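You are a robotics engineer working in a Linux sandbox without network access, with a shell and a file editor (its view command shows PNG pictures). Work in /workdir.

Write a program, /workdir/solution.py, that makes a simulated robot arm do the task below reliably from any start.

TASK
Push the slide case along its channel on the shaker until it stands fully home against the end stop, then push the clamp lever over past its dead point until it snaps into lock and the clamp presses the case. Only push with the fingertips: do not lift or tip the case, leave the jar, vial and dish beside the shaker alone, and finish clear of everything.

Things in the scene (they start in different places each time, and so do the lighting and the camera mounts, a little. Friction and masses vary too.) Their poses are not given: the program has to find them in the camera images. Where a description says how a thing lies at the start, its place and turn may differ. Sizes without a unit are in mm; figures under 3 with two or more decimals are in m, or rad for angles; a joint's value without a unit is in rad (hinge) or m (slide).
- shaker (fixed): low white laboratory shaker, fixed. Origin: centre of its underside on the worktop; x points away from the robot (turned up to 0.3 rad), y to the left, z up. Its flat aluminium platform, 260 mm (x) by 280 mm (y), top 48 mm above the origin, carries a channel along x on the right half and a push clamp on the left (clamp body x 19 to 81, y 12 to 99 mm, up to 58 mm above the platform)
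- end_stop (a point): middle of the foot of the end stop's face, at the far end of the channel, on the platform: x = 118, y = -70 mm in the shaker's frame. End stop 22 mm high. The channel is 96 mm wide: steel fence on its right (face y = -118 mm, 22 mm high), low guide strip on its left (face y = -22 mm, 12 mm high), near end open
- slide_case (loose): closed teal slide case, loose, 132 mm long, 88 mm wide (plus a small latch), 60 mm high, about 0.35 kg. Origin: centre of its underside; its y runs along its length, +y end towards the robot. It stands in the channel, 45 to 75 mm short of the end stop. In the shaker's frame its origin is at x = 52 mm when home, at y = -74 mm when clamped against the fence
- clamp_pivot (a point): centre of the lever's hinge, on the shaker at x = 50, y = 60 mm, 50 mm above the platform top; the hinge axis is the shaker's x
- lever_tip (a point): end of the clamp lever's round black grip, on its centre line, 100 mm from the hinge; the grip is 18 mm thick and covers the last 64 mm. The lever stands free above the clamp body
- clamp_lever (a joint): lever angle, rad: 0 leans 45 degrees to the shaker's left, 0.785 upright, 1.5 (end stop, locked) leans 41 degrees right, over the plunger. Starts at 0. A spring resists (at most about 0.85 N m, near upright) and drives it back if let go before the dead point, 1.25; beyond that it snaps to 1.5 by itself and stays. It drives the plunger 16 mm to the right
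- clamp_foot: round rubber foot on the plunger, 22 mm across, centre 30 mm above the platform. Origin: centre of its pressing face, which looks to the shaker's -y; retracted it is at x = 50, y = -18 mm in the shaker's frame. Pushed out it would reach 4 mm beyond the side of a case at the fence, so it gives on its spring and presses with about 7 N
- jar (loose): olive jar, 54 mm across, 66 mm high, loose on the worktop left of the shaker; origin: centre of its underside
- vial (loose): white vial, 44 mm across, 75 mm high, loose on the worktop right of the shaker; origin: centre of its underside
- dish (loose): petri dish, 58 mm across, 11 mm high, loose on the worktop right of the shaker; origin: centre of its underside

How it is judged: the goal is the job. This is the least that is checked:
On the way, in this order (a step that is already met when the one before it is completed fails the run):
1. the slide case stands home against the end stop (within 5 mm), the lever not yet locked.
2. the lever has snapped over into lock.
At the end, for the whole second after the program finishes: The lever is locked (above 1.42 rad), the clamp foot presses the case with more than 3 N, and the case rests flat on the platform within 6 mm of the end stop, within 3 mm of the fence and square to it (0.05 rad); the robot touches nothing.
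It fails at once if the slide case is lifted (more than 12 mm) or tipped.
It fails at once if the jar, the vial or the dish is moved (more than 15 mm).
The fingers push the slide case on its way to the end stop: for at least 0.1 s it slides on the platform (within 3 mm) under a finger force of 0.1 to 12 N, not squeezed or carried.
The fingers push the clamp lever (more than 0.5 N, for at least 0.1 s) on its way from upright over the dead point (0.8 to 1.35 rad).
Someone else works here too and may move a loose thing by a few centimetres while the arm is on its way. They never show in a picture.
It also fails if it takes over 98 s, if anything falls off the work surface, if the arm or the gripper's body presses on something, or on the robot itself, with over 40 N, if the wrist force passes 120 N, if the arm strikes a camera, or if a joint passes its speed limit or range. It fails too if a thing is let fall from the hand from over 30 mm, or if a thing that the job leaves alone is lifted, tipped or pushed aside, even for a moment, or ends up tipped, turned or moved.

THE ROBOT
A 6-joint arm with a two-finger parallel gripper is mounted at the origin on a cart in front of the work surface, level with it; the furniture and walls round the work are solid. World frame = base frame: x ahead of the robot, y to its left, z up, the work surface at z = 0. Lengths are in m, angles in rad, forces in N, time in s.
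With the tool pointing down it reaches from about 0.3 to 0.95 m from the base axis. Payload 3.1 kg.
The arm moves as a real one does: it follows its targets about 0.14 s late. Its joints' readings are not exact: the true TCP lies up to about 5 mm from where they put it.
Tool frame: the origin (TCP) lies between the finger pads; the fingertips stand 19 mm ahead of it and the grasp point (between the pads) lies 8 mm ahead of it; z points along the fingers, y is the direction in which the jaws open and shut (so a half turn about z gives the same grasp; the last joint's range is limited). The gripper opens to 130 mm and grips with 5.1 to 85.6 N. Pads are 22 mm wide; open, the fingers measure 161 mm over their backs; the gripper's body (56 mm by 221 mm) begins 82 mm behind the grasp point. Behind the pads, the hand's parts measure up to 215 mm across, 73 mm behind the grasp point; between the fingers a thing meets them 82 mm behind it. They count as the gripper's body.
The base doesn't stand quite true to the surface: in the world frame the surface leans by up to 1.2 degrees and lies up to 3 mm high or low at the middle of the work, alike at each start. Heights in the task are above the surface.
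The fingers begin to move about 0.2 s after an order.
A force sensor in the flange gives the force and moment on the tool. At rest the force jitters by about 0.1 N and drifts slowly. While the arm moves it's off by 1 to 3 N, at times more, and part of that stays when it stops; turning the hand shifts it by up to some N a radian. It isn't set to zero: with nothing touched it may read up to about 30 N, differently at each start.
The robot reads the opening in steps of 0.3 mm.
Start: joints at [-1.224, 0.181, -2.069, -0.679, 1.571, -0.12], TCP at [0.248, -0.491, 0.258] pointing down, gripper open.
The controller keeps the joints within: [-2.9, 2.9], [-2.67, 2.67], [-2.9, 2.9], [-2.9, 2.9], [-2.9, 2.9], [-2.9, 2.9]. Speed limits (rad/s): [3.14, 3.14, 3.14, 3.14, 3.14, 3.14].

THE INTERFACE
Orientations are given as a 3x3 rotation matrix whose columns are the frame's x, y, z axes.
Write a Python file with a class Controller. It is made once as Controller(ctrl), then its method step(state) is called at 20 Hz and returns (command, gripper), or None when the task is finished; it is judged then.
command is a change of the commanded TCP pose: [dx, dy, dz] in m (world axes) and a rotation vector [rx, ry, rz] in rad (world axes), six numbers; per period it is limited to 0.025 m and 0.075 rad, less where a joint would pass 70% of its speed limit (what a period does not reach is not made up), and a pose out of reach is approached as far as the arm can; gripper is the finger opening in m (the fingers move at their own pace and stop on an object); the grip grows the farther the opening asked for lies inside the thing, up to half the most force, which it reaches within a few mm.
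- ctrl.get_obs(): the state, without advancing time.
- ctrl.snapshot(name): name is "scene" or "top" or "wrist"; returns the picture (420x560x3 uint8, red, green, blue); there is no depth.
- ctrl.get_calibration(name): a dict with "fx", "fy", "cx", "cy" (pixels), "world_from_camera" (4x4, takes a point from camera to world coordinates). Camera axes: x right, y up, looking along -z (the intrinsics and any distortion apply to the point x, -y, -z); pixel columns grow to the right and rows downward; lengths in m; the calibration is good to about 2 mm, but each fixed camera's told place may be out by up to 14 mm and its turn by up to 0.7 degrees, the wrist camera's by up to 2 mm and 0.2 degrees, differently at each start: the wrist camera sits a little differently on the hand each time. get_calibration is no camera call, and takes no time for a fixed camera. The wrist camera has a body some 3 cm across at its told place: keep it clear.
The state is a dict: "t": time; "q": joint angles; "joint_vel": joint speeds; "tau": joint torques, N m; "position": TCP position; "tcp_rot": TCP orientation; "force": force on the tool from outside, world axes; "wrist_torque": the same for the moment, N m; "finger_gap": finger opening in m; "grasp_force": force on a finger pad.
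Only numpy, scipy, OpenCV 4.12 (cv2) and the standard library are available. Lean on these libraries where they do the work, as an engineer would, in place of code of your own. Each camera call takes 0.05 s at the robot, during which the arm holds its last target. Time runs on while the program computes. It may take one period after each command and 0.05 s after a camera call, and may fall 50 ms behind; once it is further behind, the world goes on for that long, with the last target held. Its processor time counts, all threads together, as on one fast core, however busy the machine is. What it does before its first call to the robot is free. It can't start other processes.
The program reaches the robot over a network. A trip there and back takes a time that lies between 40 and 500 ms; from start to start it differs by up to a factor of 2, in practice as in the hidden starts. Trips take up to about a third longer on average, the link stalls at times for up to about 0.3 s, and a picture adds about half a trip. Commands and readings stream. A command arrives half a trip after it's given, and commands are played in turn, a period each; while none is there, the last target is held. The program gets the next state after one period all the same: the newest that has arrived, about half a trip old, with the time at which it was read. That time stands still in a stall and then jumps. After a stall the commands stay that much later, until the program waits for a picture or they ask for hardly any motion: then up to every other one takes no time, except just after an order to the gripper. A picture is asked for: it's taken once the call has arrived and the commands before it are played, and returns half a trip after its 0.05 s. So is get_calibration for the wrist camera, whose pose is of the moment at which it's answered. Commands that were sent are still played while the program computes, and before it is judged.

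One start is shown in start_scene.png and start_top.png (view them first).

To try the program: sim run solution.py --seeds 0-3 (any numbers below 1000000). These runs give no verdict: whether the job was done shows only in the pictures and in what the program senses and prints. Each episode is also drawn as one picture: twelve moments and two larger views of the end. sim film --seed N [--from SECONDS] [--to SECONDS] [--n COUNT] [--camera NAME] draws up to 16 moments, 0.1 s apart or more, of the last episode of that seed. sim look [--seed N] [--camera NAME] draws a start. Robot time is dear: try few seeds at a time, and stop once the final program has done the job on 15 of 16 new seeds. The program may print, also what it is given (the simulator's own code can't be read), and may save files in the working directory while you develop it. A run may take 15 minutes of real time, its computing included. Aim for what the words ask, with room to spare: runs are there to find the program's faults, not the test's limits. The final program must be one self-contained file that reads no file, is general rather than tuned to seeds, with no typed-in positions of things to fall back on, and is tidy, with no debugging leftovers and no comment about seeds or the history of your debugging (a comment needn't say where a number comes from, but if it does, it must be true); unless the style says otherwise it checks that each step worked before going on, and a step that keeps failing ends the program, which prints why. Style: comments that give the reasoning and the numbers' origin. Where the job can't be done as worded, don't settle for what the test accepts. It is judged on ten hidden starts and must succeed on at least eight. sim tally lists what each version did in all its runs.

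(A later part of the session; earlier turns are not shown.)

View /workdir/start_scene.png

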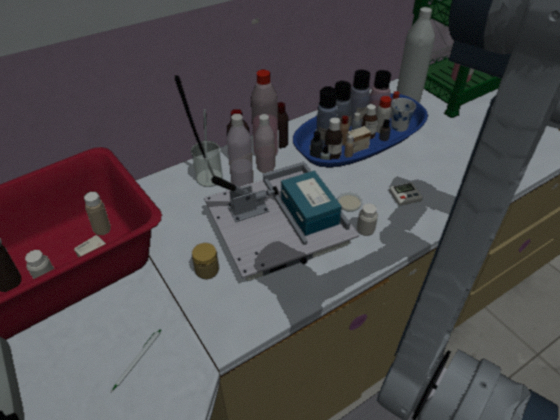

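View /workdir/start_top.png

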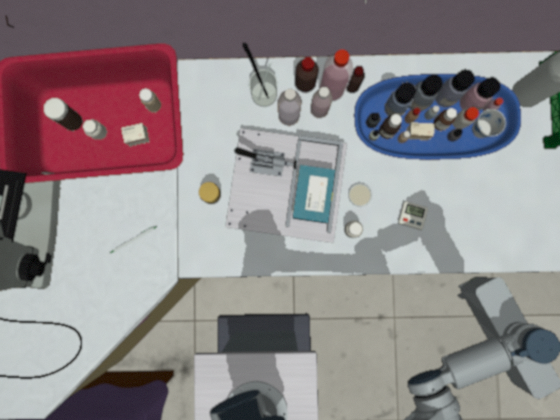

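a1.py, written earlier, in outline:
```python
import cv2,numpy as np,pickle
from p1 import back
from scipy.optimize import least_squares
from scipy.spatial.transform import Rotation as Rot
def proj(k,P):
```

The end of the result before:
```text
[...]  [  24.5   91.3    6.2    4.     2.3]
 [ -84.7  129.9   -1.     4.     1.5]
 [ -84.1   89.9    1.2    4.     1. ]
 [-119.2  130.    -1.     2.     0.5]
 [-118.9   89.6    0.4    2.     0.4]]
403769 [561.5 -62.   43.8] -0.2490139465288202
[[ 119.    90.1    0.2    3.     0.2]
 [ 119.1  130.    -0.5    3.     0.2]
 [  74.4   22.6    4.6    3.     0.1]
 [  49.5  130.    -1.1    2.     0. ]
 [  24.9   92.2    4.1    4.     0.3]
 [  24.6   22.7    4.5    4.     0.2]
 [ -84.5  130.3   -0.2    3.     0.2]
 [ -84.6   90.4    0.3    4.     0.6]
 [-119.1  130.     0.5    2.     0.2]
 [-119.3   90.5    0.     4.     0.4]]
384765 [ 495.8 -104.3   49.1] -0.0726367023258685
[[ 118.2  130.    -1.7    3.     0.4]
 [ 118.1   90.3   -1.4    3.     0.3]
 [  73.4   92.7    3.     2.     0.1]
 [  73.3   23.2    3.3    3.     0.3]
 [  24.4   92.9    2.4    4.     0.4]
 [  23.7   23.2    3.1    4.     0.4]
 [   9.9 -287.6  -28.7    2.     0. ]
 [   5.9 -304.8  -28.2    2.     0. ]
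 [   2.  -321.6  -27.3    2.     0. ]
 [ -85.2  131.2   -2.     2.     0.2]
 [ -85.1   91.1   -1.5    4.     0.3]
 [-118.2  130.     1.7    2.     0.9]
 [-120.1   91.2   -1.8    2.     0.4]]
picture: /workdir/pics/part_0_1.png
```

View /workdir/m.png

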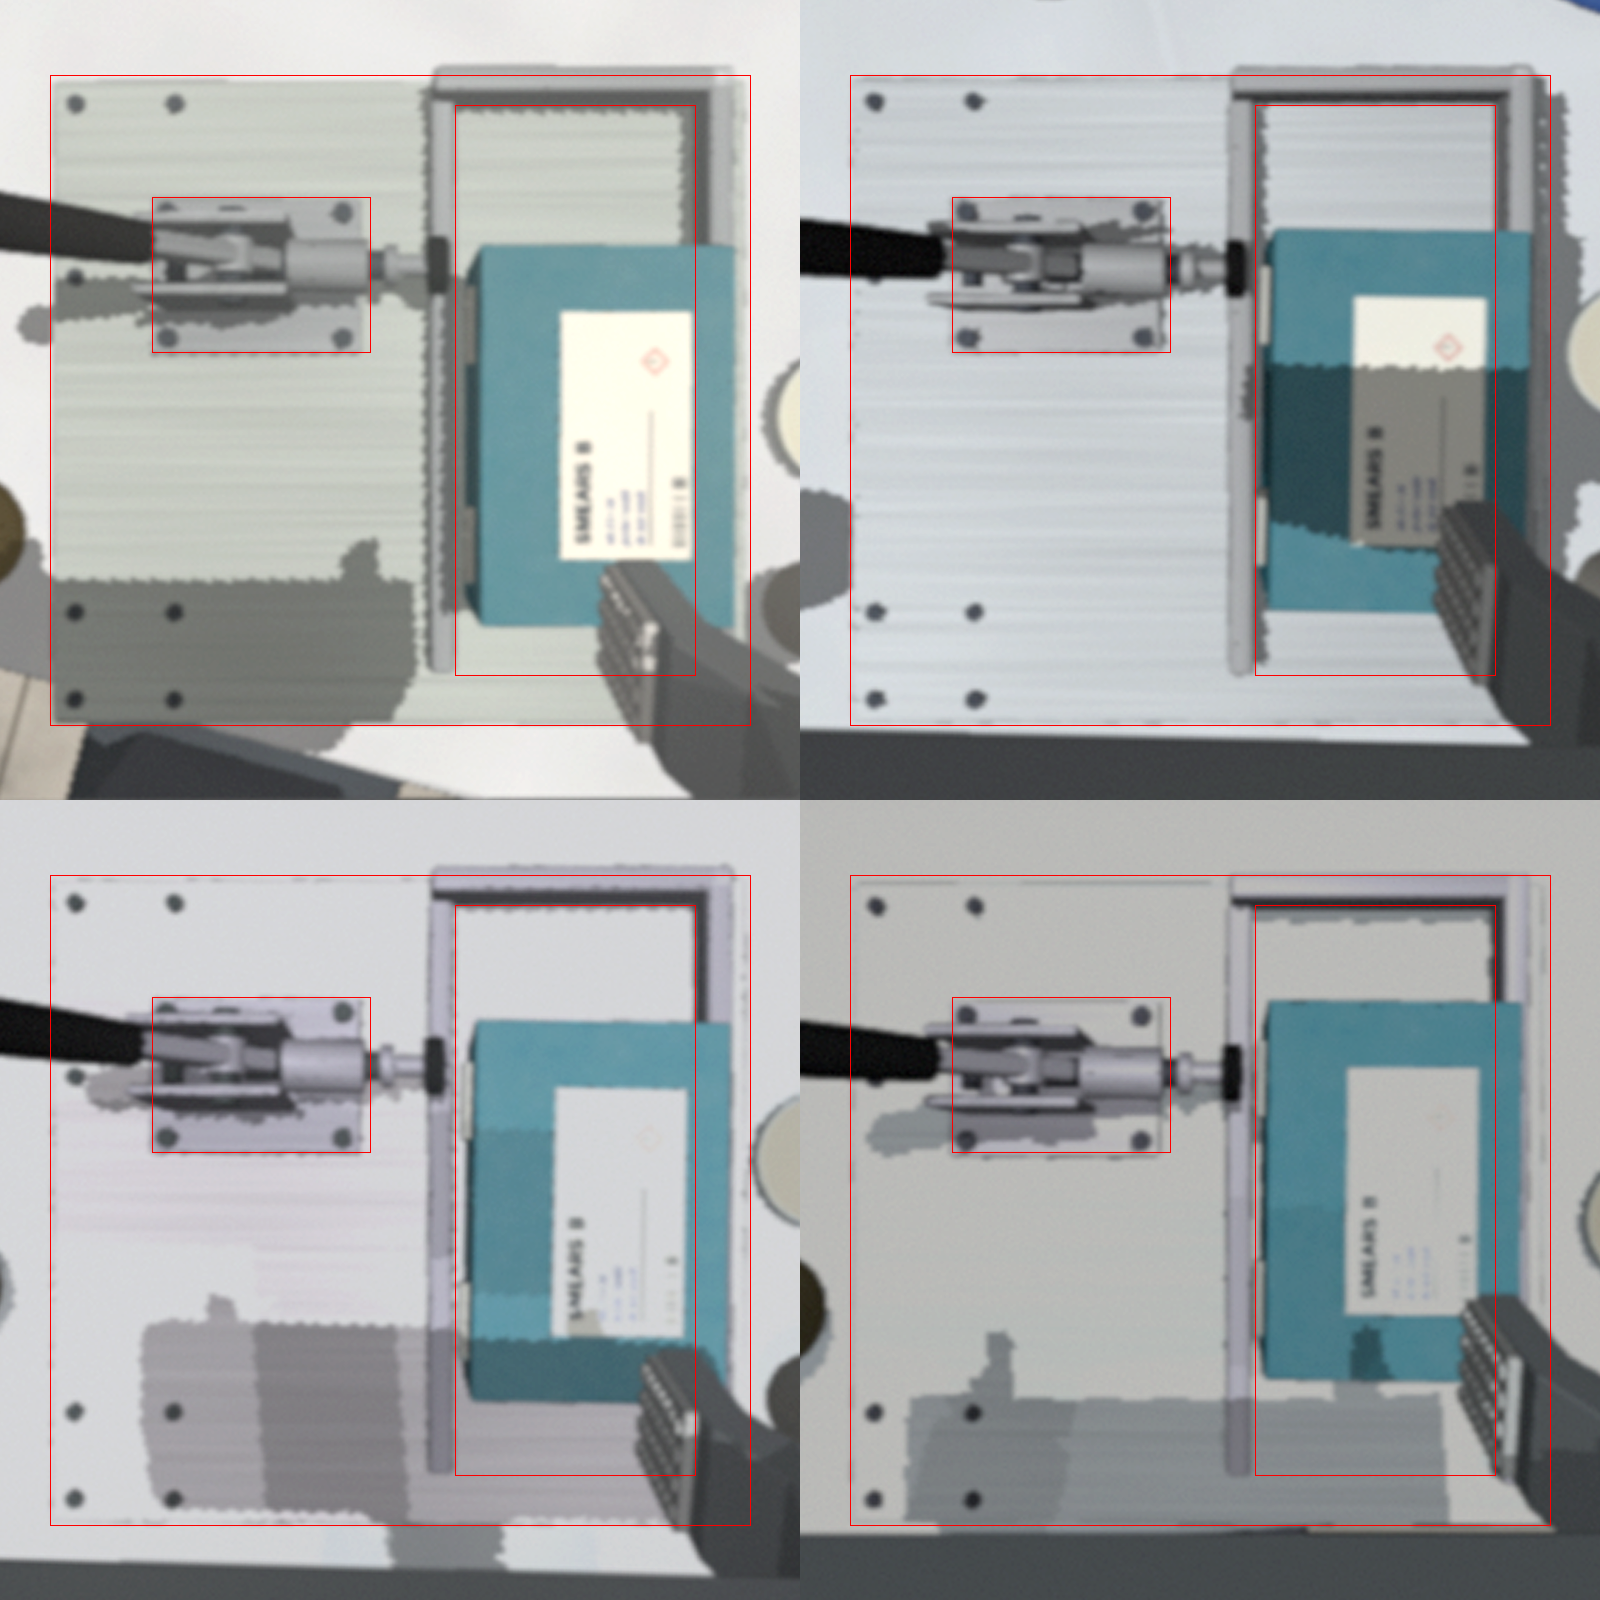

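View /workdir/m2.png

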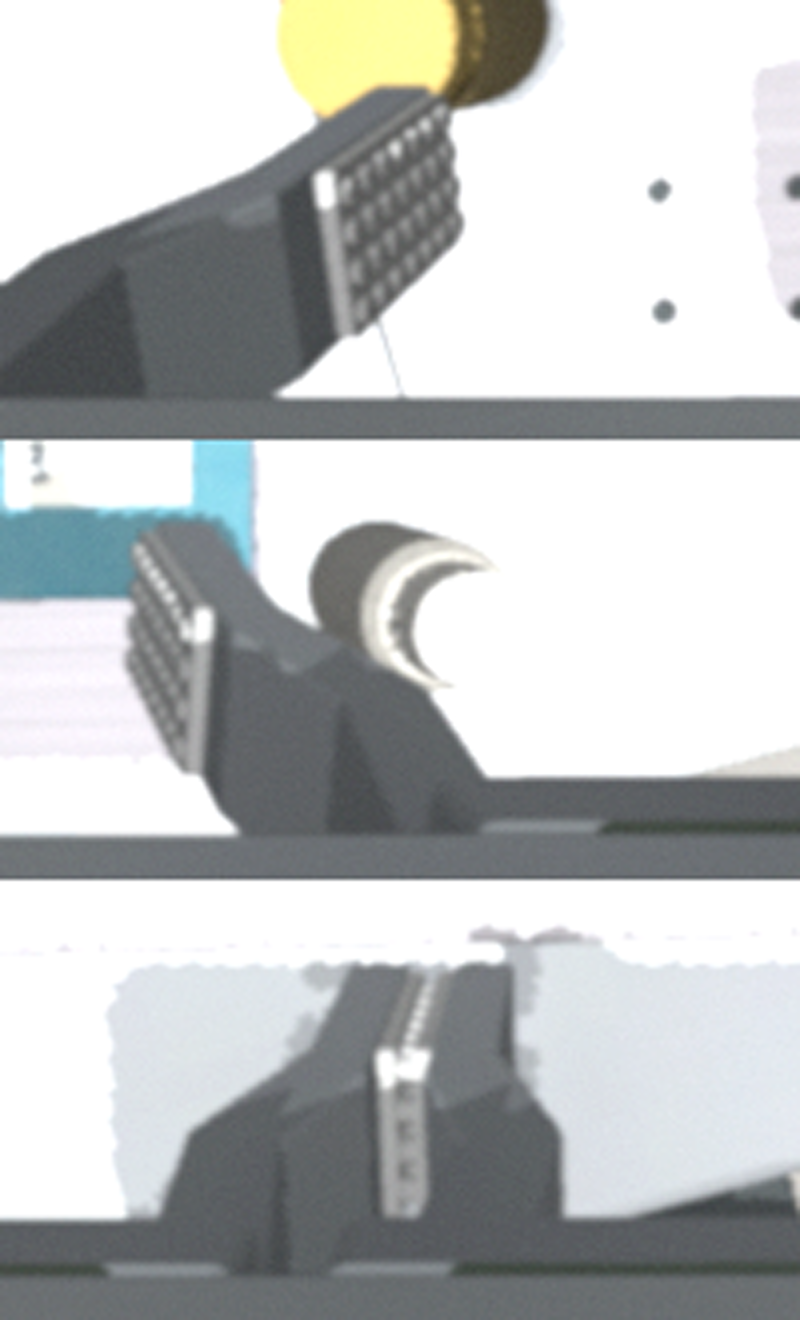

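```bash
cd /workdir; cat > a2.py <<'E'
from a1 import *
np.set_printoptions(precision=4)
S=np.array([(120,130,.5),(120,90,.5),(50,130,.5),(-85,130,.5),(-85,90,.5),(-120,130,.5),(-120,90,.5),(75,22,5),(25,22,5),(75,92,5),(25,92,5)])/1e3
A=[]
for n,o,yaw in ((399907,[505.8,-47.6,45.3],.269),(393018,[554.7,-111.9,44],-.249),(403769,[561.5,-62,43.8],-.249),(384765,[495.8,-104.3,49],-.0726)):
    L=[l for l in pickle.load(open(f'd/{n}.pkl','rb')) if l[0]=='wrist'];A+=L
    x0=np.r_[np.array(o)/1e3,0,0,yaw];W=lambda x,P:Rot.from_euler('XYZ',x[3:6]).apply(P)+x[:3]
    ob=[]
    for l in L:
        d=dots(l[1]);D=np.linalg.norm(proj(l[2],W(x0,S))[:,None]-d,axis=2);ok=D.min(1)<4
        ob.append((l[2],S[ok],d[D.argmin(1)[ok]]))
    def res(x,ob):
        r=[]
        for k,P,u in ob:
            p=proj(k,W(x,P));c=[k['cx'],k['cy']]
            if len(x)>6: q=p-c;p=c+q*(1+x[6]+x[7]*(q**2).sum(1,keepdims=True)/k['fx']**2)
            r.append((p-u).ravel())
        return np.concatenate(r+[x[3:5]*30])
    print(n,L[0][2]['fx'])
    for o_,x in ((ob,np.r_[x0,0,0]),(ob[:1],x0),(ob[1:2],x0),(ob[2:3],x0),(ob[3:],x0),(ob,x0)):
        r=least_squares(res,x,args=(o_,));print(r.x,r.fun.std().round(2),len(r.fun)//2-1)
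    x=r.x;R=Rot.from_euler('XYZ',x[3:6])
    l=L[0];g=cv2.cvtColor(l[1],cv2.COLOR_RGB2GRAY)
    rr=np.arange(.024,.122,.004);uv=proj(l[2],W(x,np.c_[rr*0+.05,.06+rr*.7071,.05+rr*.7071]))
    print([(int(round(a*1e3)),int(g[int(v+.5),int(u+.5)])) for a,(u,v) in zip(rr,uv)])
Q=np.array([l[3]['q'] for l in A]);P=np.array([l[3]['position'] for l in A]);Z=np.array([l[3]['tcp_rot'][:,2] for l in A])
def f(x):
    w=P-x[3]*Z;r=w[:,0]*np.cos(Q[:,0])+w[:,1]*np.sin(Q[:,0]);a=Q[:,1]-Q[:,2];b=a+Q[:,3]
    return np.r_[x[0]*np.sin(Q[:,1])+x[1]*np.sin(a)+x[4]*np.sin(b)-r,x[2]+x[0]*np.cos(Q[:,1])+x[1]*np.cos(a)+x[4]*np.cos(b)-w[:,2]]
r=least_squares(f,[.7,.5,.2,.3,.1]);print(r.x,r.fun.std());x=r.x
for rad in (.33,.35,.37,.4):
  for pit in (0,.08):
    rr=np.sqrt(rad**2-.15**2)-x[3]*np.sin(pit)-x[4]*np.cos(pit);z=.078+x[3]*np.cos(pit)-x[4]*np.sin(pit)-x[2]
    print(rad,pit,np.arccos((rr*rr+z*z-x[0]**2-x[1]**2)/2/x[0]/x[1]))
E
python3 a2.py; for s in $(seq 10 33); do sim look --seed $s --camera top; done | tail -1
python3 -c "
import cv2,numpy as np,glob
F=sorted(glob.glob('pics/look_*'),key=lambda s:int(s[10:-4]))[-24:]
I=[cv2.imread(f)[50:300,140:420] for f in F]
cv2.imwrite('m.png',np.vstack([np.hstack(I[k:k+6]) for k in range(0,24,6)]))"
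```

View /workdir/m.png

```text
399907 362.2449373025694
[ 0.5062 -0.0467  0.0497 -0.0022  0.0037  0.2695 -0.0184 -0.0035] 0.47 36
[ 0.505  -0.0468  0.042  -0.0063  0.0008  0.2693] 0.23 10
[ 0.5058 -0.0462  0.0425 -0.0022  0.0019  0.2679] 0.11 10
[ 0.5047 -0.0476  0.042  -0.0001  0.0046  0.2699] 0.12 10
[ 0.5066 -0.0461  0.0428 -0.0029  0.0045  0.2689] 0.07 6
[ 0.5057 -0.047   0.0446 -0.0128  0.0042  0.2692] 0.65 36
[(24, 102), (28, 103), (32, 70), (36, 37), (40, 36), (44, 37), (48, 36), (52, 37), (56, 36), (60, 35), (64, 36), (68, 37), (72, 37), (76, 36), (80, 33), (84, 33), (88, 33), (92, 34), (96, 34), (100, 74), (104, 158), (108, 158), (112, 157), (116, 158), (120, 123)]
393018 362.2449373025694
[ 0.5556 -0.1116  0.0509  0.0074 -0.0113 -0.2487 -0.0195 -0.0216] 0.49 32
[ 0.5549 -0.1115  0.0418  0.0019 -0.0002 -0.248 ] 0.11 10
[ 0.5557 -0.111   0.0422 -0.0006 -0.0006 -0.2484] 0.17 7
[ 0.5538 -0.1113  0.0432  0.0029 -0.0093 -0.247 ] 0.45 9
[ 0.5557 -0.1116  0.0439 -0.0191  0.0034 -0.2507] 0.37 6
[ 0.5548 -0.1116  0.0447 -0.0163 -0.0028 -0.2492] 0.72 32
[(24, 68), (28, 69), (32, 56), (36, 6), (40, 8), (44, 9), (48, 7), (52, 6), (56, 7), (60, 6), (64, 9), (68, 9), (72, 8), (76, 7), (80, 8), (84, 9), (88, 9), (92, 14), (96, 14), (100, 42), (104, 147), (108, 145), (112, 146), (116, 147), (120, 146)]
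403769 362.2449373025694
[ 0.5616 -0.0613  0.046  -0.006   0.0027 -0.2511 -0.0095 -0.0025] 0.34 33
[ 0.5613 -0.0609  0.0412 -0.0063  0.0033 -0.2511] 0.11 10
[ 0.5619 -0.0605  0.0413 -0.0044  0.0026 -0.2511] 0.16 10
[ 0.5607 -0.0615  0.0417 -0.0038  0.0022 -0.2501] 0.16 9
[ 0.5623 -0.0608  0.0414 -0.0045  0.001  -0.2524] 0.09 4
[ 0.5613 -0.0613  0.0435 -0.0133  0.0051 -0.2513] 0.41 33
[(24, 89), (28, 89), (32, 50), (36, 15), (40, 18), (44, 17), (48, 14), (52, 14), (56, 14), (60, 15), (64, 12), (68, 11), (72, 10), (76, 12), (80, 12), (84, 12), (88, 9), (92, 15), (96, 18), (100, 62), (104, 143), (108, 142), (112, 143), (116, 142), (120, 143)]
384765 362.2449373025694
[ 0.4949 -0.1028  0.05   -0.0048  0.0003 -0.0779 -0.0109 -0.0028] 0.46 31
[ 0.4946 -0.1025  0.044   0.0003  0.0052 -0.0753] 0.15 10
[ 0.4951 -0.1016  0.0441 -0.0021  0.0029 -0.0782] 0.28 9
[ 0.4938 -0.1035  0.0443 -0.0036 -0.0004 -0.0756] 0.14 8
[ 0.4954 -0.1025  0.0454 -0.0036 -0.0003 -0.0776] 0.1 4
[ 0.4945 -0.1029  0.0472 -0.0148  0.0003 -0.0785] 0.53 31
[(24, 84), (28, 83), (32, 46), (36, 13), (40, 8), (44, 10), (48, 12), (52, 7), (56, 10), (60, 6), (64, 12), (68, 11), (72, 10), (76, 10), (80, 9), (84, 10), (88, 10), (92, 14), (96, 14), (100, 66), (104, 123), (108, 123), (112, 123), (116, 124), (120, 124)]
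[0.4694 0.3491 0.2408 0.2256 0.19  ] 4.501103896957481e-10
0.33 0 3.0986757209230054
0.33 0.08 nan
0.35 0 2.959279905467768
0.35 0.08 nan
0.37 0 2.8762486428866074
0.37 0.08 2.969131596849931
0.4 0 2.77150577168434
0.4 0.08 2.84358345737746
picture: /workdir/pics/look_32.png
/workdir/a2.py:34: RuntimeWarning: invalid value encountered in arccos
  print(rad,pit,np.arccos((rr*rr+z*z-x[0]**2-x[1]**2)/2/x[0]/x[1]))
```

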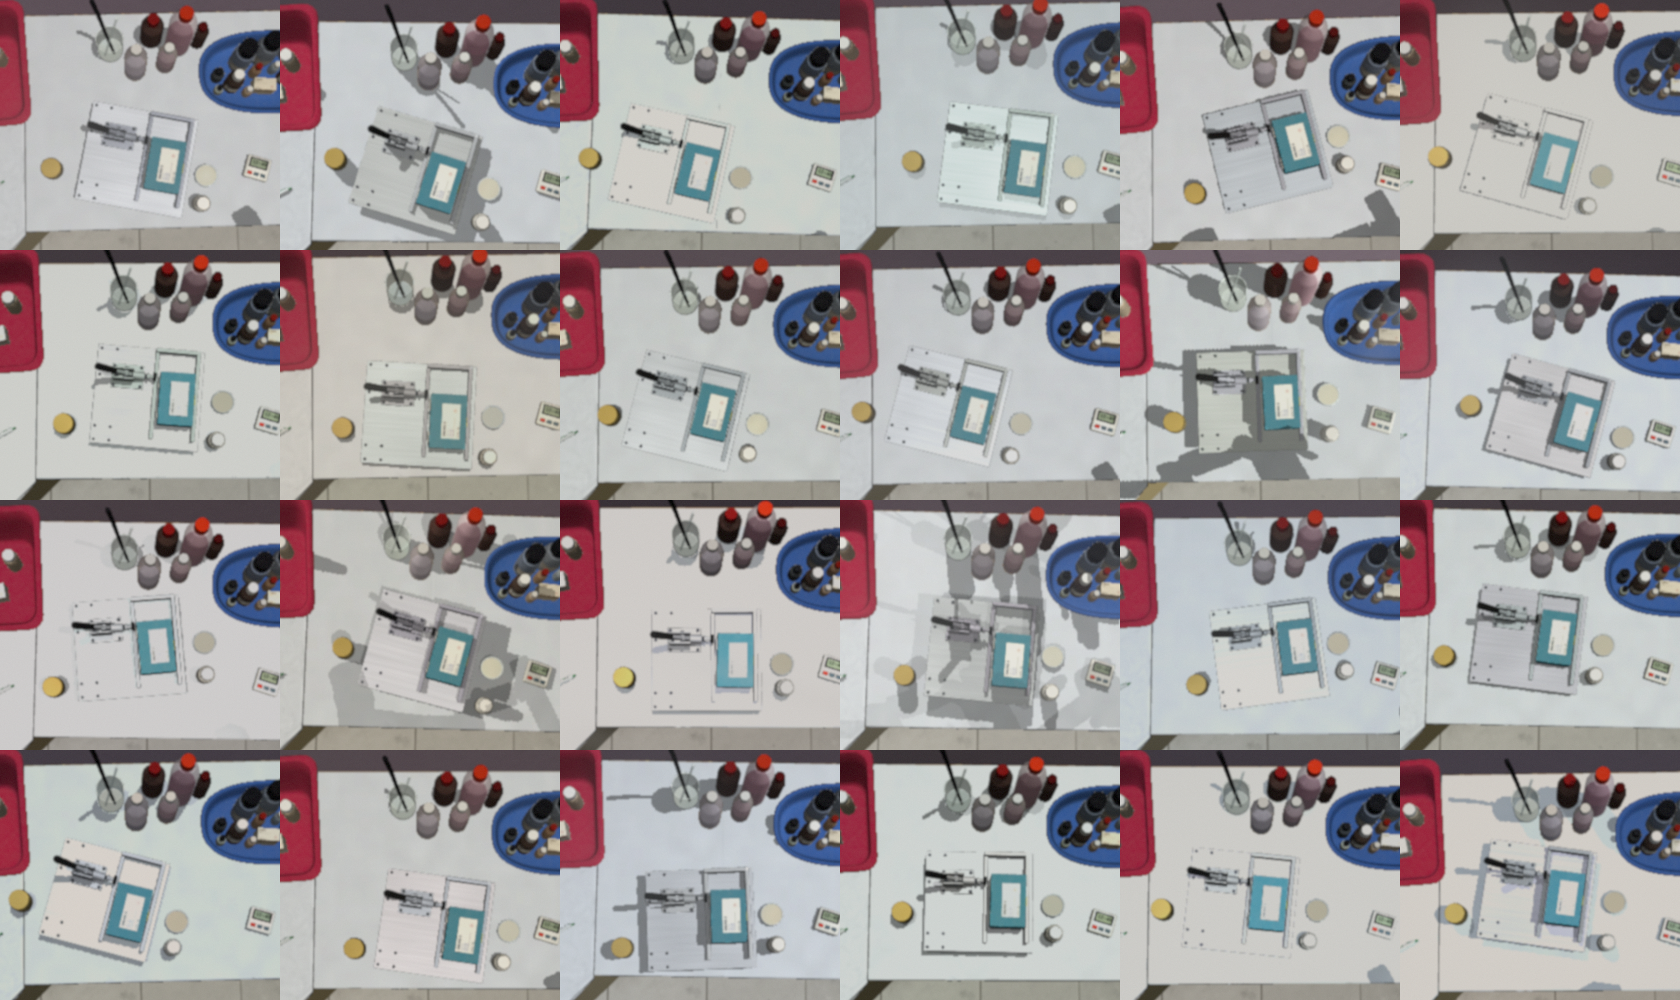

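```bash
cd /workdir; cat > solution.py <<'E'
"""Push the slide case home on the shaker, then push the clamp lever into lock.

The top camera finds the teal case, which tells roughly where the shaker is.
The wrist camera then fixes the shaker's pose from the screw heads on its
platform. Both pushes are made with shut fingers while the force is watched,
and each is checked in a new picture before the next step begins.

Units are m, rad, N and s. The "platform frame" is the shaker's frame moved up
to the platform's top; sizes and places are given in it.
"""
import cv2
import numpy as np
from scipy.optimize import least_squares
from scipy.spatial import cKDTree
from scipy.spatial.transform import Rotation

# From the task's description.
PERIOD = 0.05
PLATFORM_HEIGHT = 0.048
STOP_X, CHANNEL_Y, FENCE_Y = 0.118, -0.070, -0.118
CASE_LENGTH, CASE_WIDTH, CASE_HEIGHT = 0.132, 0.088, 0.060
MEAN_START_GAP = 0.060
PIVOT = np.array([0.050, 0.060, 0.050])
GRIP_RADIUS = 0.009
GRIP_INNER, GRIP_OUTER = 0.045, 0.091   # hinge to the centres of the round ends
UPRIGHT, LOCKED = 0.785, 1.42
TIP_AHEAD = 0.019                       # fingertips ahead of the TCP
PAD_HALF_WIDTH = 0.011

# Measured in wrist pictures: the shaker's screw heads (seven in the platform,
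# four in the clamp's base plate), and a finger's thickness near its tip.
SCREWS = 1e-3 * np.array([
    (120, 130, 0.5), (120, 90, 0.5), (50, 130, 0.5), (-85, 130, 0.5),
    (-85, 90, 0.5), (-120, 130, 0.5), (-120, 90, 0.5),
    (75, 22, 5), (25, 22, 5), (75, 92, 5), (25, 92, 5)])
FINGER_THICKNESS = 0.011

# The wrist camera looks 0.25 rad back towards the fingers. With this pitch it
# looks straight down, from above the case's lid, on the whole clamp and channel.
SURVEY_PITCH = 0.25
SURVEY_TCP = np.array([-0.025, -0.028, 0.225])
TRAVEL_HEIGHT = 0.200   # TCP; the fingertips pass 30 mm above an upright lever
PUSH_HEIGHT = 0.014     # below the end stop's top, so the case can't tip over it
STANDOFF = 0.018        # from finger to case when the hand comes down behind it
HOME_TOLERANCE = 0.003  # the job allows 5 mm; the rest is for the camera's error
TRIES = 3


class StepFailed(Exception):
    """A step did not work and the job can't go on."""


def hand_rotation(pitch=0.0, roll=0.0):
    """Hand pointing down, camera on its far side.

    A positive pitch leans the wrist towards the robot, a positive roll to the right.
    """
    return Rotation.from_euler("YX", [-pitch, np.pi + roll])


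class Frame:
    """A frame's pose in the world."""

    def __init__(self, origin, rotation):
        self.origin, self.rotation = np.array(origin, float), rotation

    def to_world(self, points):
        return self.rotation.apply(points) + self.origin

    def to_local(self, points):
        return self.rotation.inv().apply(points - self.origin)

    def child(self, origin, rotation):
        """World pose of a frame that is given in this one."""
        return Frame(self.to_world(origin), self.rotation * rotation)


class Picture:
    """An image with the calibration it was taken with."""

    def __init__(self, image, calibration):
        self.image = image
        self.grey = cv2.cvtColor(image, cv2.COLOR_RGB2GRAY).astype(np.float32)
        self.focal = np.array([calibration["fx"], -calibration["fy"]])
        self.centre = np.array([calibration["cx"], calibration["cy"]])
        pose = np.array(calibration["world_from_camera"])
        self.camera = Frame(pose[:3, 3], Rotation.from_matrix(pose[:3, :3]))

    def project(self, frame, points):
        seen = self.camera.to_local(frame.to_world(points))
        return self.centre - self.focal * seen[:, :2] / seen[:, 2:]

    def on_plane(self, frame, pixels, height):
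        """The x and y at which the pixels' rays meet z = height in the frame."""
        rays = np.c_[(pixels - self.centre) / self.focal, -np.ones(len(pixels))]
        rays = (frame.rotation.inv() * self.camera.rotation).apply(rays)
        eye = frame.to_local(self.camera.origin)
        return eye[:2] + rays[:, :2] * (height - eye[2]) / rays[:, 2:]


class Lid:
    """The rectangle round an outline of the case's lid."""

    def __init__(self, outline):
        centre, size, degrees = cv2.minAreaRect(np.float32(outline * 1e3))
        quarter_turns = round(degrees / 90)
        self.x, self.y = np.array(centre) * 1e-3
        self.length, self.width = np.roll(size, quarter_turns) * 1e-3
        self.yaw = np.radians(degrees - 90 * quarter_turns)
        self.near_x = self.x - self.length / 2
        self.stop_gap = STOP_X - self.x - CASE_LENGTH / 2
        self.fence_gap = self.y - CASE_WIDTH / 2 - FENCE_Y


def find_lid(picture, frame, whole=True):
    """The largest teal patch of the lid's size, or None.

    Unless it must be whole, its far end may lie outside the picture.
    """
    image = cv2.GaussianBlur(picture.image, (3, 3), 0)
    hue = cv2.cvtColor(image, cv2.COLOR_RGB2HSV)[..., 0]
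    red, green = np.float32(image[..., 0]), np.float32(image[..., 1])
    # A colour ratio holds in shadow too; the hue rules out blue and green things.
    teal = ((green - red) / (green + red + 10) > 0.11) & (hue > 80) & (hue < 104)
    teal = cv2.morphologyEx(np.uint8(teal), cv2.MORPH_OPEN, np.ones((3, 3)))
    contours, _ = cv2.findContours(teal, cv2.RETR_EXTERNAL, cv2.CHAIN_APPROX_NONE)
    slack = 0.015
    shortest = CASE_LENGTH - slack if whole else CASE_LENGTH / 3
    for contour in sorted(contours, key=cv2.contourArea, reverse=True):
        lid = Lid(picture.on_plane(frame, contour[:, 0], CASE_HEIGHT))
        if abs(lid.width - CASE_WIDTH) < slack and shortest < lid.length < CASE_LENGTH + slack:
            return lid
    return None


def find_dots(picture):
    """Centres of small round spots that are a third darker than their ground."""
    grey = cv2.GaussianBlur(picture.grey, (0, 0), 0.7) + 2
    disc = cv2.getStructuringElement(cv2.MORPH_ELLIPSE, (17, 17))
    dark = grey < 0.67 * cv2.morphologyEx(grey, cv2.MORPH_CLOSE, disc)
    _, _, stats, centres = cv2.connectedComponentsWithStats(np.uint8(dark))
    width, height, area = stats[:, 2:].T
    return centres[(area > 10) & (np.maximum(width, height) < 13)
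                   & (abs(width - height) < 4) & (area > 0.55 * width * height)]


def find_platform(picture, guess):
    """The platform frame that puts the screws on dots in the picture, or None."""
    pixels = find_dots(picture)
    if len(pixels) == 0:
        return None
    dots = picture.on_plane(guess, pixels, 0.0)
    # Try every screw on every dot at a range of turns and keep the best match.
    turned = np.array([Rotation.from_euler("z", yaw).apply(SCREWS)[:, :2]
                       for yaw in np.linspace(-0.15, 0.15, 21)])
    patterns = (turned[:, None] - turned[:, :, None]).reshape(-1, len(SCREWS), 2)
    placed = (patterns + dots[:, None, None]).reshape(-1, len(SCREWS), 2)
    distance, nearest = cKDTree(dots).query(placed)
    screw_radius = 0.004
    best = np.minimum(distance, screw_radius).sum(axis=1).argmin()
    matched = distance[best] < screw_radius
    if matched.sum() < 6:
        return None
    screws, pixels = SCREWS[matched], pixels[nearest[best, matched]]

    def frame(pose):
        return Frame(pose[:3], Rotation.from_rotvec(pose[3:]))

    def errors(pose):
        # One view shows tilt poorly, so 0.02 rad of it costs as much as a pixel.
        return np.r_[(picture.project(frame(pose), screws) - pixels).ravel(), pose[3:5] / 0.02]

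    fit = least_squares(errors, np.r_[guess.origin, guess.rotation.as_rotvec()],
                        loss="soft_l1", f_scale=0.3)
    if fit.fun.std() > 0.8 or abs(fit.x[2] - PLATFORM_HEIGHT) > 0.015:
        return None
    return frame(fit.x)


def lever_point(angle, radius):
    lean = angle - UPRIGHT
    return PIVOT + radius * np.array([0, -np.sin(lean), np.cos(lean)])


def find_lever_angle(picture, platform):
    """The angle at which the grip covers the most black, or None if none fits."""
    angles = np.linspace(0, 1.5, 61)
    shapes = np.zeros((len(angles),) + picture.grey.shape, np.uint8)
    for angle, shape in zip(angles, shapes):
        ends = np.array([lever_point(angle, GRIP_INNER), lever_point(angle, GRIP_OUTER)])
        depth = -picture.camera.to_local(platform.to_world(ends))[:, 2].mean()
        inner, outer = np.rint(picture.project(platform, ends)).astype(int).tolist()
        cv2.line(shape, inner, outer, 1, int(2 * GRIP_RADIUS * picture.focal[0] / depth))
    swept = shapes.any(axis=0)
    shapes, grey = shapes[:, swept].astype(bool), picture.grey[swept]
    darkest, lightest = np.percentile(grey, [5, 95])
    black = grey < darkest + 0.2 * (lightest - darkest)
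    hits, misses = (shapes & black).sum(axis=1), (shapes & ~black).sum(axis=1)
    best = np.argmax(hits - misses)
    return angles[best] if hits[best] > 2 * misses[best] else None


def case_push_pose(platform, x, y, lift=0.0):
    """TCP pose with the fingertips' leading edge at x, y in the channel.

    A slight pitch makes the tips lead. Within 0.42 m of the base the elbow would
    fold too near its limit, so there the wrist leans away from the robot instead,
    and the hand rises so that it is still the pads that meet the case.
    """
    cramped = max(0.0, 0.42 - np.linalg.norm(platform.to_world([x, y, 0])[:2]))
    rotation = hand_rotation(pitch=0.06 - 3.6 * cramped)
    edge = np.array([x, y, PUSH_HEIGHT + max(lift, min(cramped, 0.02))])
    return platform.child(edge - rotation.apply([PAD_HALF_WIDTH, 0, TIP_AHEAD]), rotation)


def lever_push_pose(platform, angle):
    """TCP pose with the flat back of a fingertip on the grip's end, from the left."""
    lean = angle - UPRIGHT
    # Leaning a little with the lever turns the push towards its way of travel.
    roll = lean / 4
    rotation = hand_rotation(roll=roll)
    # The tip reaches this far past the centre of the grip's end. The finger rises
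    # faster than the grip, so friction helps to raise the lever and can't jam it.
    overlap = np.interp(angle, [0, UPRIGHT], [0.022, 0.012])
    # Past upright the lever leans away, and the tip's edge meets the grip's side.
    away = max(0.0, lean - roll)
    aside = FINGER_THICKNESS + GRIP_RADIUS / np.cos(away) + overlap * np.tan(away)
    tcp = lever_point(angle, GRIP_OUTER) - rotation.apply([0, aside, TIP_AHEAD - overlap])
    return platform.child(tcp, rotation)


def ramp(start, end, speed):
    """Values from start to end at a steady speed, one for each period."""
    return np.linspace(start, end, 2 + int(abs(end - start) / (speed * PERIOD)))[1:]


class Controller:
    """The job is a generator that yields one command for each period."""

    def __init__(self, ctrl):
        self.ctrl = ctrl
        self.state = None
        self.target = None      # the commanded TCP pose
        self.platform = None
        self.job = self.run()

    def step(self, state):
        self.state = state
        command = next(self.job, None)
        return None if command is None else (command, 0.0)

    # Motion

    def command(self, pose):
        """The command that takes the target to the pose."""
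        before, self.target = self.target, pose
        turn = pose.rotation * before.rotation.inv()
        return np.r_[pose.origin - before.origin, turn.as_rotvec()]

    def measured_pose(self):
        return Frame(self.state["position"], Rotation.from_matrix(self.state["tcp_rot"]))

    def settle(self):
        """Wait until all commands are played and the arm is at rest."""
        for _ in range(6):      # twice the arm's lag
            yield np.zeros(6)
        # This call makes a round trip behind the commands, however slow the link is.
        self.ctrl.get_calibration("wrist")
        for _ in range(30):
            yield np.zeros(6)
            if np.abs(self.state["joint_vel"]).max() < 0.01:
                return

    def move(self, goal, speed=0.25):
        """Go straight to the goal, easing in and out, no faster than the speed."""
        start = self.target
        shift = goal.origin - start.origin
        turn = (goal.rotation * start.rotation.inv()).as_rotvec()
        duration = 1.5 * max(np.linalg.norm(shift) / speed, np.linalg.norm(turn) / 0.8, 0.3)
        for time in ramp(0, 1, 1 / duration):
            part = time * time * (3 - 2 * time)
            yield self.command(Frame(start.origin + part * shift,
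                                     Rotation.from_rotvec(part * turn) * start.rotation))

    def go_to(self, goal, speed=0.25):
        """Move through free space and check that the arm got there."""
        for _ in range(2):
            yield from self.move(goal, speed)
            yield from self.settle()
            if np.linalg.norm(self.state["position"] - goal.origin) < 0.004:
                return
            self.target = self.measured_pose()
        raise StepFailed(f"the arm does not reach {goal.origin.round(3)}")

    def above(self, pose):
        """The pose, raised to the travel height if it is lower."""
        rise = max(0.0, TRAVEL_HEIGHT - self.platform.to_local(pose.origin)[2])
        return Frame(pose.origin + [0, 0, rise], pose.rotation)

    def follow(self, poses, force_limit):
        """From rest, play poses until the force has changed by the limit.

        Returns how many were played.
        """
        rest_force = np.array(self.state["force"])
        for count, pose in enumerate(poses):
            if np.linalg.norm(self.state["force"] - rest_force) > force_limit:
                return count
            yield self.command(pose)
        return len(poses)

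    # Looking

    def guess_platform(self):
        """Place the platform to within a few cm from the case in the top picture."""
        level = Frame([0, 0, PLATFORM_HEIGHT], Rotation.identity())
        for _ in range(TRIES):
            lid = find_lid(self.look("top"), level)
            if lid is not None:
                case = level.child([lid.x, lid.y, 0], Rotation.from_euler("z", lid.yaw))
                case_x = STOP_X - MEAN_START_GAP - CASE_LENGTH / 2
                return case.child([-case_x, -CHANNEL_Y, 0], Rotation.identity())
        raise StepFailed("the top camera does not show the slide case")

    def look(self, camera):
        return Picture(self.ctrl.snapshot(camera), self.ctrl.get_calibration(camera))

    def survey(self):
        """Look from above: update the platform, return the lid and the lever angle."""
        # Another viewpoint also moves the hand's shadow and what the fingers hide.
        for shift in [(0, 0, 0), (-0.03, 0.01, 0), (0.02, 0.02, 0.03), (-0.05, -0.02, 0.03)]:
            yield from self.go_to(
                self.platform.child(SURVEY_TCP + shift, hand_rotation(SURVEY_PITCH)))
            picture = self.look("wrist")
            platform = find_platform(picture, self.platform)
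            if platform is None:
                missing = "the shaker's screws"
                continue
            self.platform = platform
            lid, angle = find_lid(picture, platform), find_lever_angle(picture, platform)
            if lid is not None and angle is not None:
                return lid, angle
            missing = "the slide case" if lid is None else "the lever"
        raise StepFailed(f"the wrist camera does not show {missing}")

    # The job's steps

    def get_behind_case(self, lid):
        """Lower the fingers behind the case; return their x and y."""
        # Someone may have moved it, so look again from just above its near end.
        for _ in range(TRIES + 1):
            x, y = lid.near_x - STANDOFF, lid.y
            yield from self.go_to(case_push_pose(self.platform, x, y, lift=CASE_HEIGHT + 0.005))
            lid = find_lid(self.look("wrist"), self.platform, whole=False)
            if lid is None:
                lid, _ = yield from self.survey()
            elif abs(lid.near_x - STANDOFF - x) < 0.005:
                down = [case_push_pose(self.platform, x, y, lift)
                        for lift in ramp(CASE_HEIGHT + 0.005, 0, 0.04)]
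                if (yield from self.follow(down, 8.0)) == len(down):
                    yield from self.settle()
                    return x, y
                yield from self.move(down[0])
        raise StepFailed("the fingers can't get down behind the slide case")

    def push_case(self, lid):
        """Slide the case until the end stop is felt, then back off and rise."""
        x, y = yield from self.get_behind_case(lid)
        home_x = STOP_X - CASE_LENGTH
        margin = 0.005          # for the errors of camera and arm
        slide = [case_push_pose(self.platform, at, y) for at in ramp(x, home_x - margin, 0.018)]
        # The force is heard of up to 0.8 s late, so the last millimetres are crept.
        creep = [case_push_pose(self.platform, at, y)
                 for at in ramp(home_x - margin, home_x + margin, 0.0015)]
        # The case weighs 3.4 N and the moving sensor errs by 3 N: 8 N means a jam.
        if (yield from self.follow(slide, 8.0)) == len(slide):
            yield from self.settle()
            yield from self.follow(creep, 4.0)
        # Let go before rising, so that the pads don't drag the case up.
        back = self.platform.rotation.apply([-0.012, 0, 0])
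        yield from self.move(Frame(self.target.origin + back, self.target.rotation), 0.05)
        yield from self.move(self.above(self.target))

    def push_lever(self, last_angle):
        """Lead the lever along its arc up to the angle, then rise clear of it."""
        # The arc begins about a centimetre short of the resting lever.
        arc = [lever_push_pose(self.platform, angle) for angle in ramp(-0.2, last_angle, 0.3)]
        yield from self.move(self.above(arc[0]))
        yield from self.go_to(arc[0], 0.1)
        # The spring's 0.85 N m takes about 11 N at the grip: 25 N means a jam.
        played = yield from self.follow(arc, 25.0)
        if played < len(arc):
            for pose in reversed(arc[:played]):
                yield self.command(pose)
        yield from self.settle()
        yield from self.move(self.above(self.target), 0.1)

    def home_and_lock(self):
        """Look, make the push that is still needed, and look again."""
        case_pushes = 0
        # Past the dead point (1.25) but short of the lever's stop (1.5).
        last_angles = [1.38, 1.43, 1.46]
        lid, angle = yield from self.survey()
        while angle < LOCKED:
            if lid.stop_gap > HOME_TOLERANCE:
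                if case_pushes == TRIES:
                    raise StepFailed(f"the case stays {lid.stop_gap * 1e3:.0f} mm short of home")
                case_pushes += 1
                yield from self.push_case(lid)
            elif last_angles:
                yield from self.push_lever(last_angles.pop(0))
            else:
                raise StepFailed(f"the lever does not lock: it stands at {angle:.2f} rad")
            lid, angle = yield from self.survey()
        result = (f"lever at {angle:.2f} rad, case {lid.stop_gap * 1e3:.1f} mm from the end stop, "
                  f"{lid.fence_gap * 1e3:.1f} mm from the fence and turned {lid.yaw:.3f} rad")
        if lid.stop_gap > 0.005 or lid.fence_gap > 0.003 or abs(lid.yaw) > 0.05:
            raise StepFailed(f"the clamp is locked but the case is not seated: {result}")
        print(f"Done: {result}")

    def run(self):
        yield from self.settle()
        self.target = self.measured_pose()
        try:
            self.platform = self.guess_platform()
            yield from self.home_and_lock()
        except StepFailed as reason:
            print(f"Stopped: {reason}")
            if self.platform is not None:
                yield from self.move(self.above(self.target), 0.1)
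E
cat > tail.py <<'E'

import pickle
np.set_printoptions(precision=4,suppress=True,linewidth=150)
Base=Controller
class Controller(Base):
    def __init__(s,c):
        super().__init__(c);s.pics=[];s.tr=[]
    def look(s,n):
        im=s.ctrl.snapshot(n);k=s.ctrl.get_calibration(n)
        s.pics.append((n,im,k,s.state['t'],None if s.platform is None else (s.platform.origin,s.platform.rotation.as_rotvec())));return Picture(im,k)
    def survey(s):
        l,a=yield from super().survey()
        print('%.1f'%s.state['t'],s.platform.origin,s.platform.rotation.as_rotvec(),'gap %.1f fence %.1f size %.1f %.1f yaw %.3f lever %.2f'%(l.stop_gap*1e3,l.fence_gap*1e3,l.length*1e3,l.width*1e3,l.yaw,a))
        return l,a
    def follow(s,p,f):
        f0=s.state['force'].copy();t=s.state['t']
        n=yield from super().follow(p,f)
        print('  follow %.1f-%.1f'%(t,s.state['t']),n,len(p),(s.state['force']-f0).round(1),(s.platform.to_local(s.target.origin)*1e3).round(1));return n
    def step(s,st):
        r=super().step(st)
        if s.platform is not None: s.tr.append(np.r_[st['t'],s.platform.to_local(st['position'])*1e3,s.platform.to_local(s.target.origin)*1e3,s.platform.rotation.inv().apply(st['force']),st['q']])
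        if r is None:
            name='d/r%d.pkl'%(abs(s.pics[0][2]['world_from_camera'][0,3])*1e6);print(name,'pics',len(s.pics),'q3',np.array(s.tr)[:,12].min().round(2))
            pickle.dump((s.pics,np.array(s.tr)),open(name,'wb'))
        return r
E
cat > t.py <<'E'
from solution import *
import pickle,glob,time
level = Frame([0, 0, PLATFORM_HEIGHT], Rotation.identity())
f=lambda l: None if l is None else {k:round(float(v),4) for k,v in vars(l).items()}
for n in (399907,393018,403769,384765):
    L=pickle.load(open(f'd/{n}.pkl','rb'))
    c=Controller(None);c.look=lambda _:Picture(*L[0][1:3]);g=c.guess_platform()
    for l in L:
        if l[0]!='wrist':continue
        p=Picture(*l[1:3]);t=time.time();F=find_platform(p,g)
        print(n,None if F is None else (F.origin.round(4),f(find_lid(p,F,False)),find_lever_angle(p,F) if l is L[2] else ''),round(time.time()-t,2))
for i in list(range(1,7))+list(range(9,33)):
    l=find_lid(Picture(cv2.imread(f'pics/look_{i}.png')[:,:,::-1].copy(),L[0][2]),level);print(i,l and np.round([l.x,l.y,l.length,l.width,l.yaw],3))
E
python3 t.py
```

```text
399907 (array([ 0.5051, -0.0468,  0.0417]), {'x': -0.0134, 'y': -0.0682, 'length': 0.1305, 'width': 0.0902, 'yaw': 0.0001, 'near_x': -0.0786, 'stop_gap': 0.0654, 'fence_gap': 0.0058}, np.float64(0.0)) 0.09
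399907 (array([ 0.5058, -0.0463,  0.0424]), {'x': -0.0134, 'y': -0.0704, 'length': 0.1305, 'width': 0.0864, 'yaw': -0.0027, 'near_x': -0.0787, 'stop_gap': 0.0654, 'fence_gap': 0.0036}, '') 0.04
399907 (array([ 0.5047, -0.0476,  0.0421]), None, '') 0.04
399907 None 0.02
393018 (array([ 0.5549, -0.1115,  0.0419]), {'x': -0.0045, 'y': -0.0672, 'length': 0.1302, 'width': 0.0908, 'yaw': -0.0151, 'near_x': -0.0696, 'stop_gap': 0.0565, 'fence_gap': 0.0068}, np.float64(0.0)) 0.06
393018 (array([ 0.5557, -0.111 ,  0.0422]), {'x': -0.0044, 'y': -0.0688, 'length': 0.1304, 'width': 0.0875, 'yaw': -0.0205, 'near_x': -0.0696, 'stop_gap': 0.0564, 'fence_gap': 0.0052}, '') 0.04
393018 (array([ 0.5539, -0.1114,  0.0431]), None, '') 0.03
393018 None 0.02
403769 (array([ 0.5613, -0.0609,  0.0408]), {'x': -0.0041, 'y': -0.0694, 'length': 0.1302, 'width': 0.0884, 'yaw': -0.0034, 'near_x': -0.0692, 'stop_gap': 0.0561, 'fence_gap': 0.0046}, np.float64(0.0)) 0.06
403769 (array([ 0.5618, -0.0606,  0.0412]), {'x': -0.0043, 'y': -0.0705, 'length': 0.1305, 'width': 0.087, 'yaw': -0.0059, 'near_x': -0.0696, 'stop_gap': 0.0563, 'fence_gap': 0.0035}, '') 0.04
403769 (array([ 0.5607, -0.0615,  0.0414]), None, '') 0.04
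403769 None 0.02
384765 (array([ 0.4945, -0.1025,  0.044 ]), {'x': 0.0069, 'y': -0.0688, 'length': 0.1307, 'width': 0.0885, 'yaw': -0.0078, 'near_x': -0.0584, 'stop_gap': 0.0451, 'fence_gap': 0.0052}, np.float64(0.0)) 0.09
384765 (array([ 0.4951, -0.1018,  0.0444]), {'x': 0.007, 'y': -0.0694, 'length': 0.1308, 'width': 0.0892, 'yaw': 0.0053, 'near_x': -0.0584, 'stop_gap': 0.045, 'fence_gap': 0.0046}, '') 0.04
384765 (array([ 0.4938, -0.1035,  0.0442]), None, '') 0.03
384765 None 0.02
1 [ 0.522 -0.122  0.134  0.09   0.311]
2 [ 0.54  -0.189  0.132  0.09  -0.206]
3 [ 0.519 -0.194  0.13   0.087  0.075]
4 [ 0.511 -0.134  0.133  0.088 -0.217]
5 [ 0.474 -0.186  0.129  0.087 -0.1  ]
6 [ 0.498 -0.178  0.13   0.086 -0.073]
9 [ 0.504 -0.156  0.128  0.086 -0.147]
10 [ 0.46  -0.147  0.134  0.09  -0.284]
11 [ 0.486 -0.089  0.129  0.087 -0.215]
12 [ 0.498 -0.206  0.131  0.09  -0.112]
13 [ 0.562 -0.18   0.137  0.091  0.281]
14 [ 0.509 -0.128  0.133  0.088 -0.239]
15 [ 0.544 -0.183  0.133  0.088 -0.049]
16 [ 0.489 -0.164  0.131  0.086 -0.034]
17 [ 0.511 -0.126  0.131  0.086 -0.201]
18 [ 0.503 -0.077  0.128  0.086 -0.214]
19 [ 0.536 -0.144  0.134  0.088  0.082]
20 [ 0.488 -0.187  0.131  0.089 -0.257]
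21 [ 0.55  -0.133  0.13   0.088  0.113]
22 [ 0.527 -0.167  0.131  0.089 -0.241]
23 [ 0.517 -0.18   0.13   0.087  0.022]
24 [ 0.517 -0.171  0.131  0.087 -0.055]
25 [ 0.552 -0.185  0.131  0.088  0.145]
26 [ 0.572 -0.133  0.134  0.089 -0.107]
27 [ 0.508 -0.067  0.133  0.089 -0.217]
28 [ 0.456 -0.202  0.129  0.088 -0.121]
29 [ 0.503 -0.165  0.132  0.087  0.051]
30 [ 0.54  -0.162  0.133  0.088 -0.006]
31 [ 0.533 -0.114  0.132  0.089 -0.062]
32 [ 0.546 -0.154  0.134  0.09  -0.112]
```

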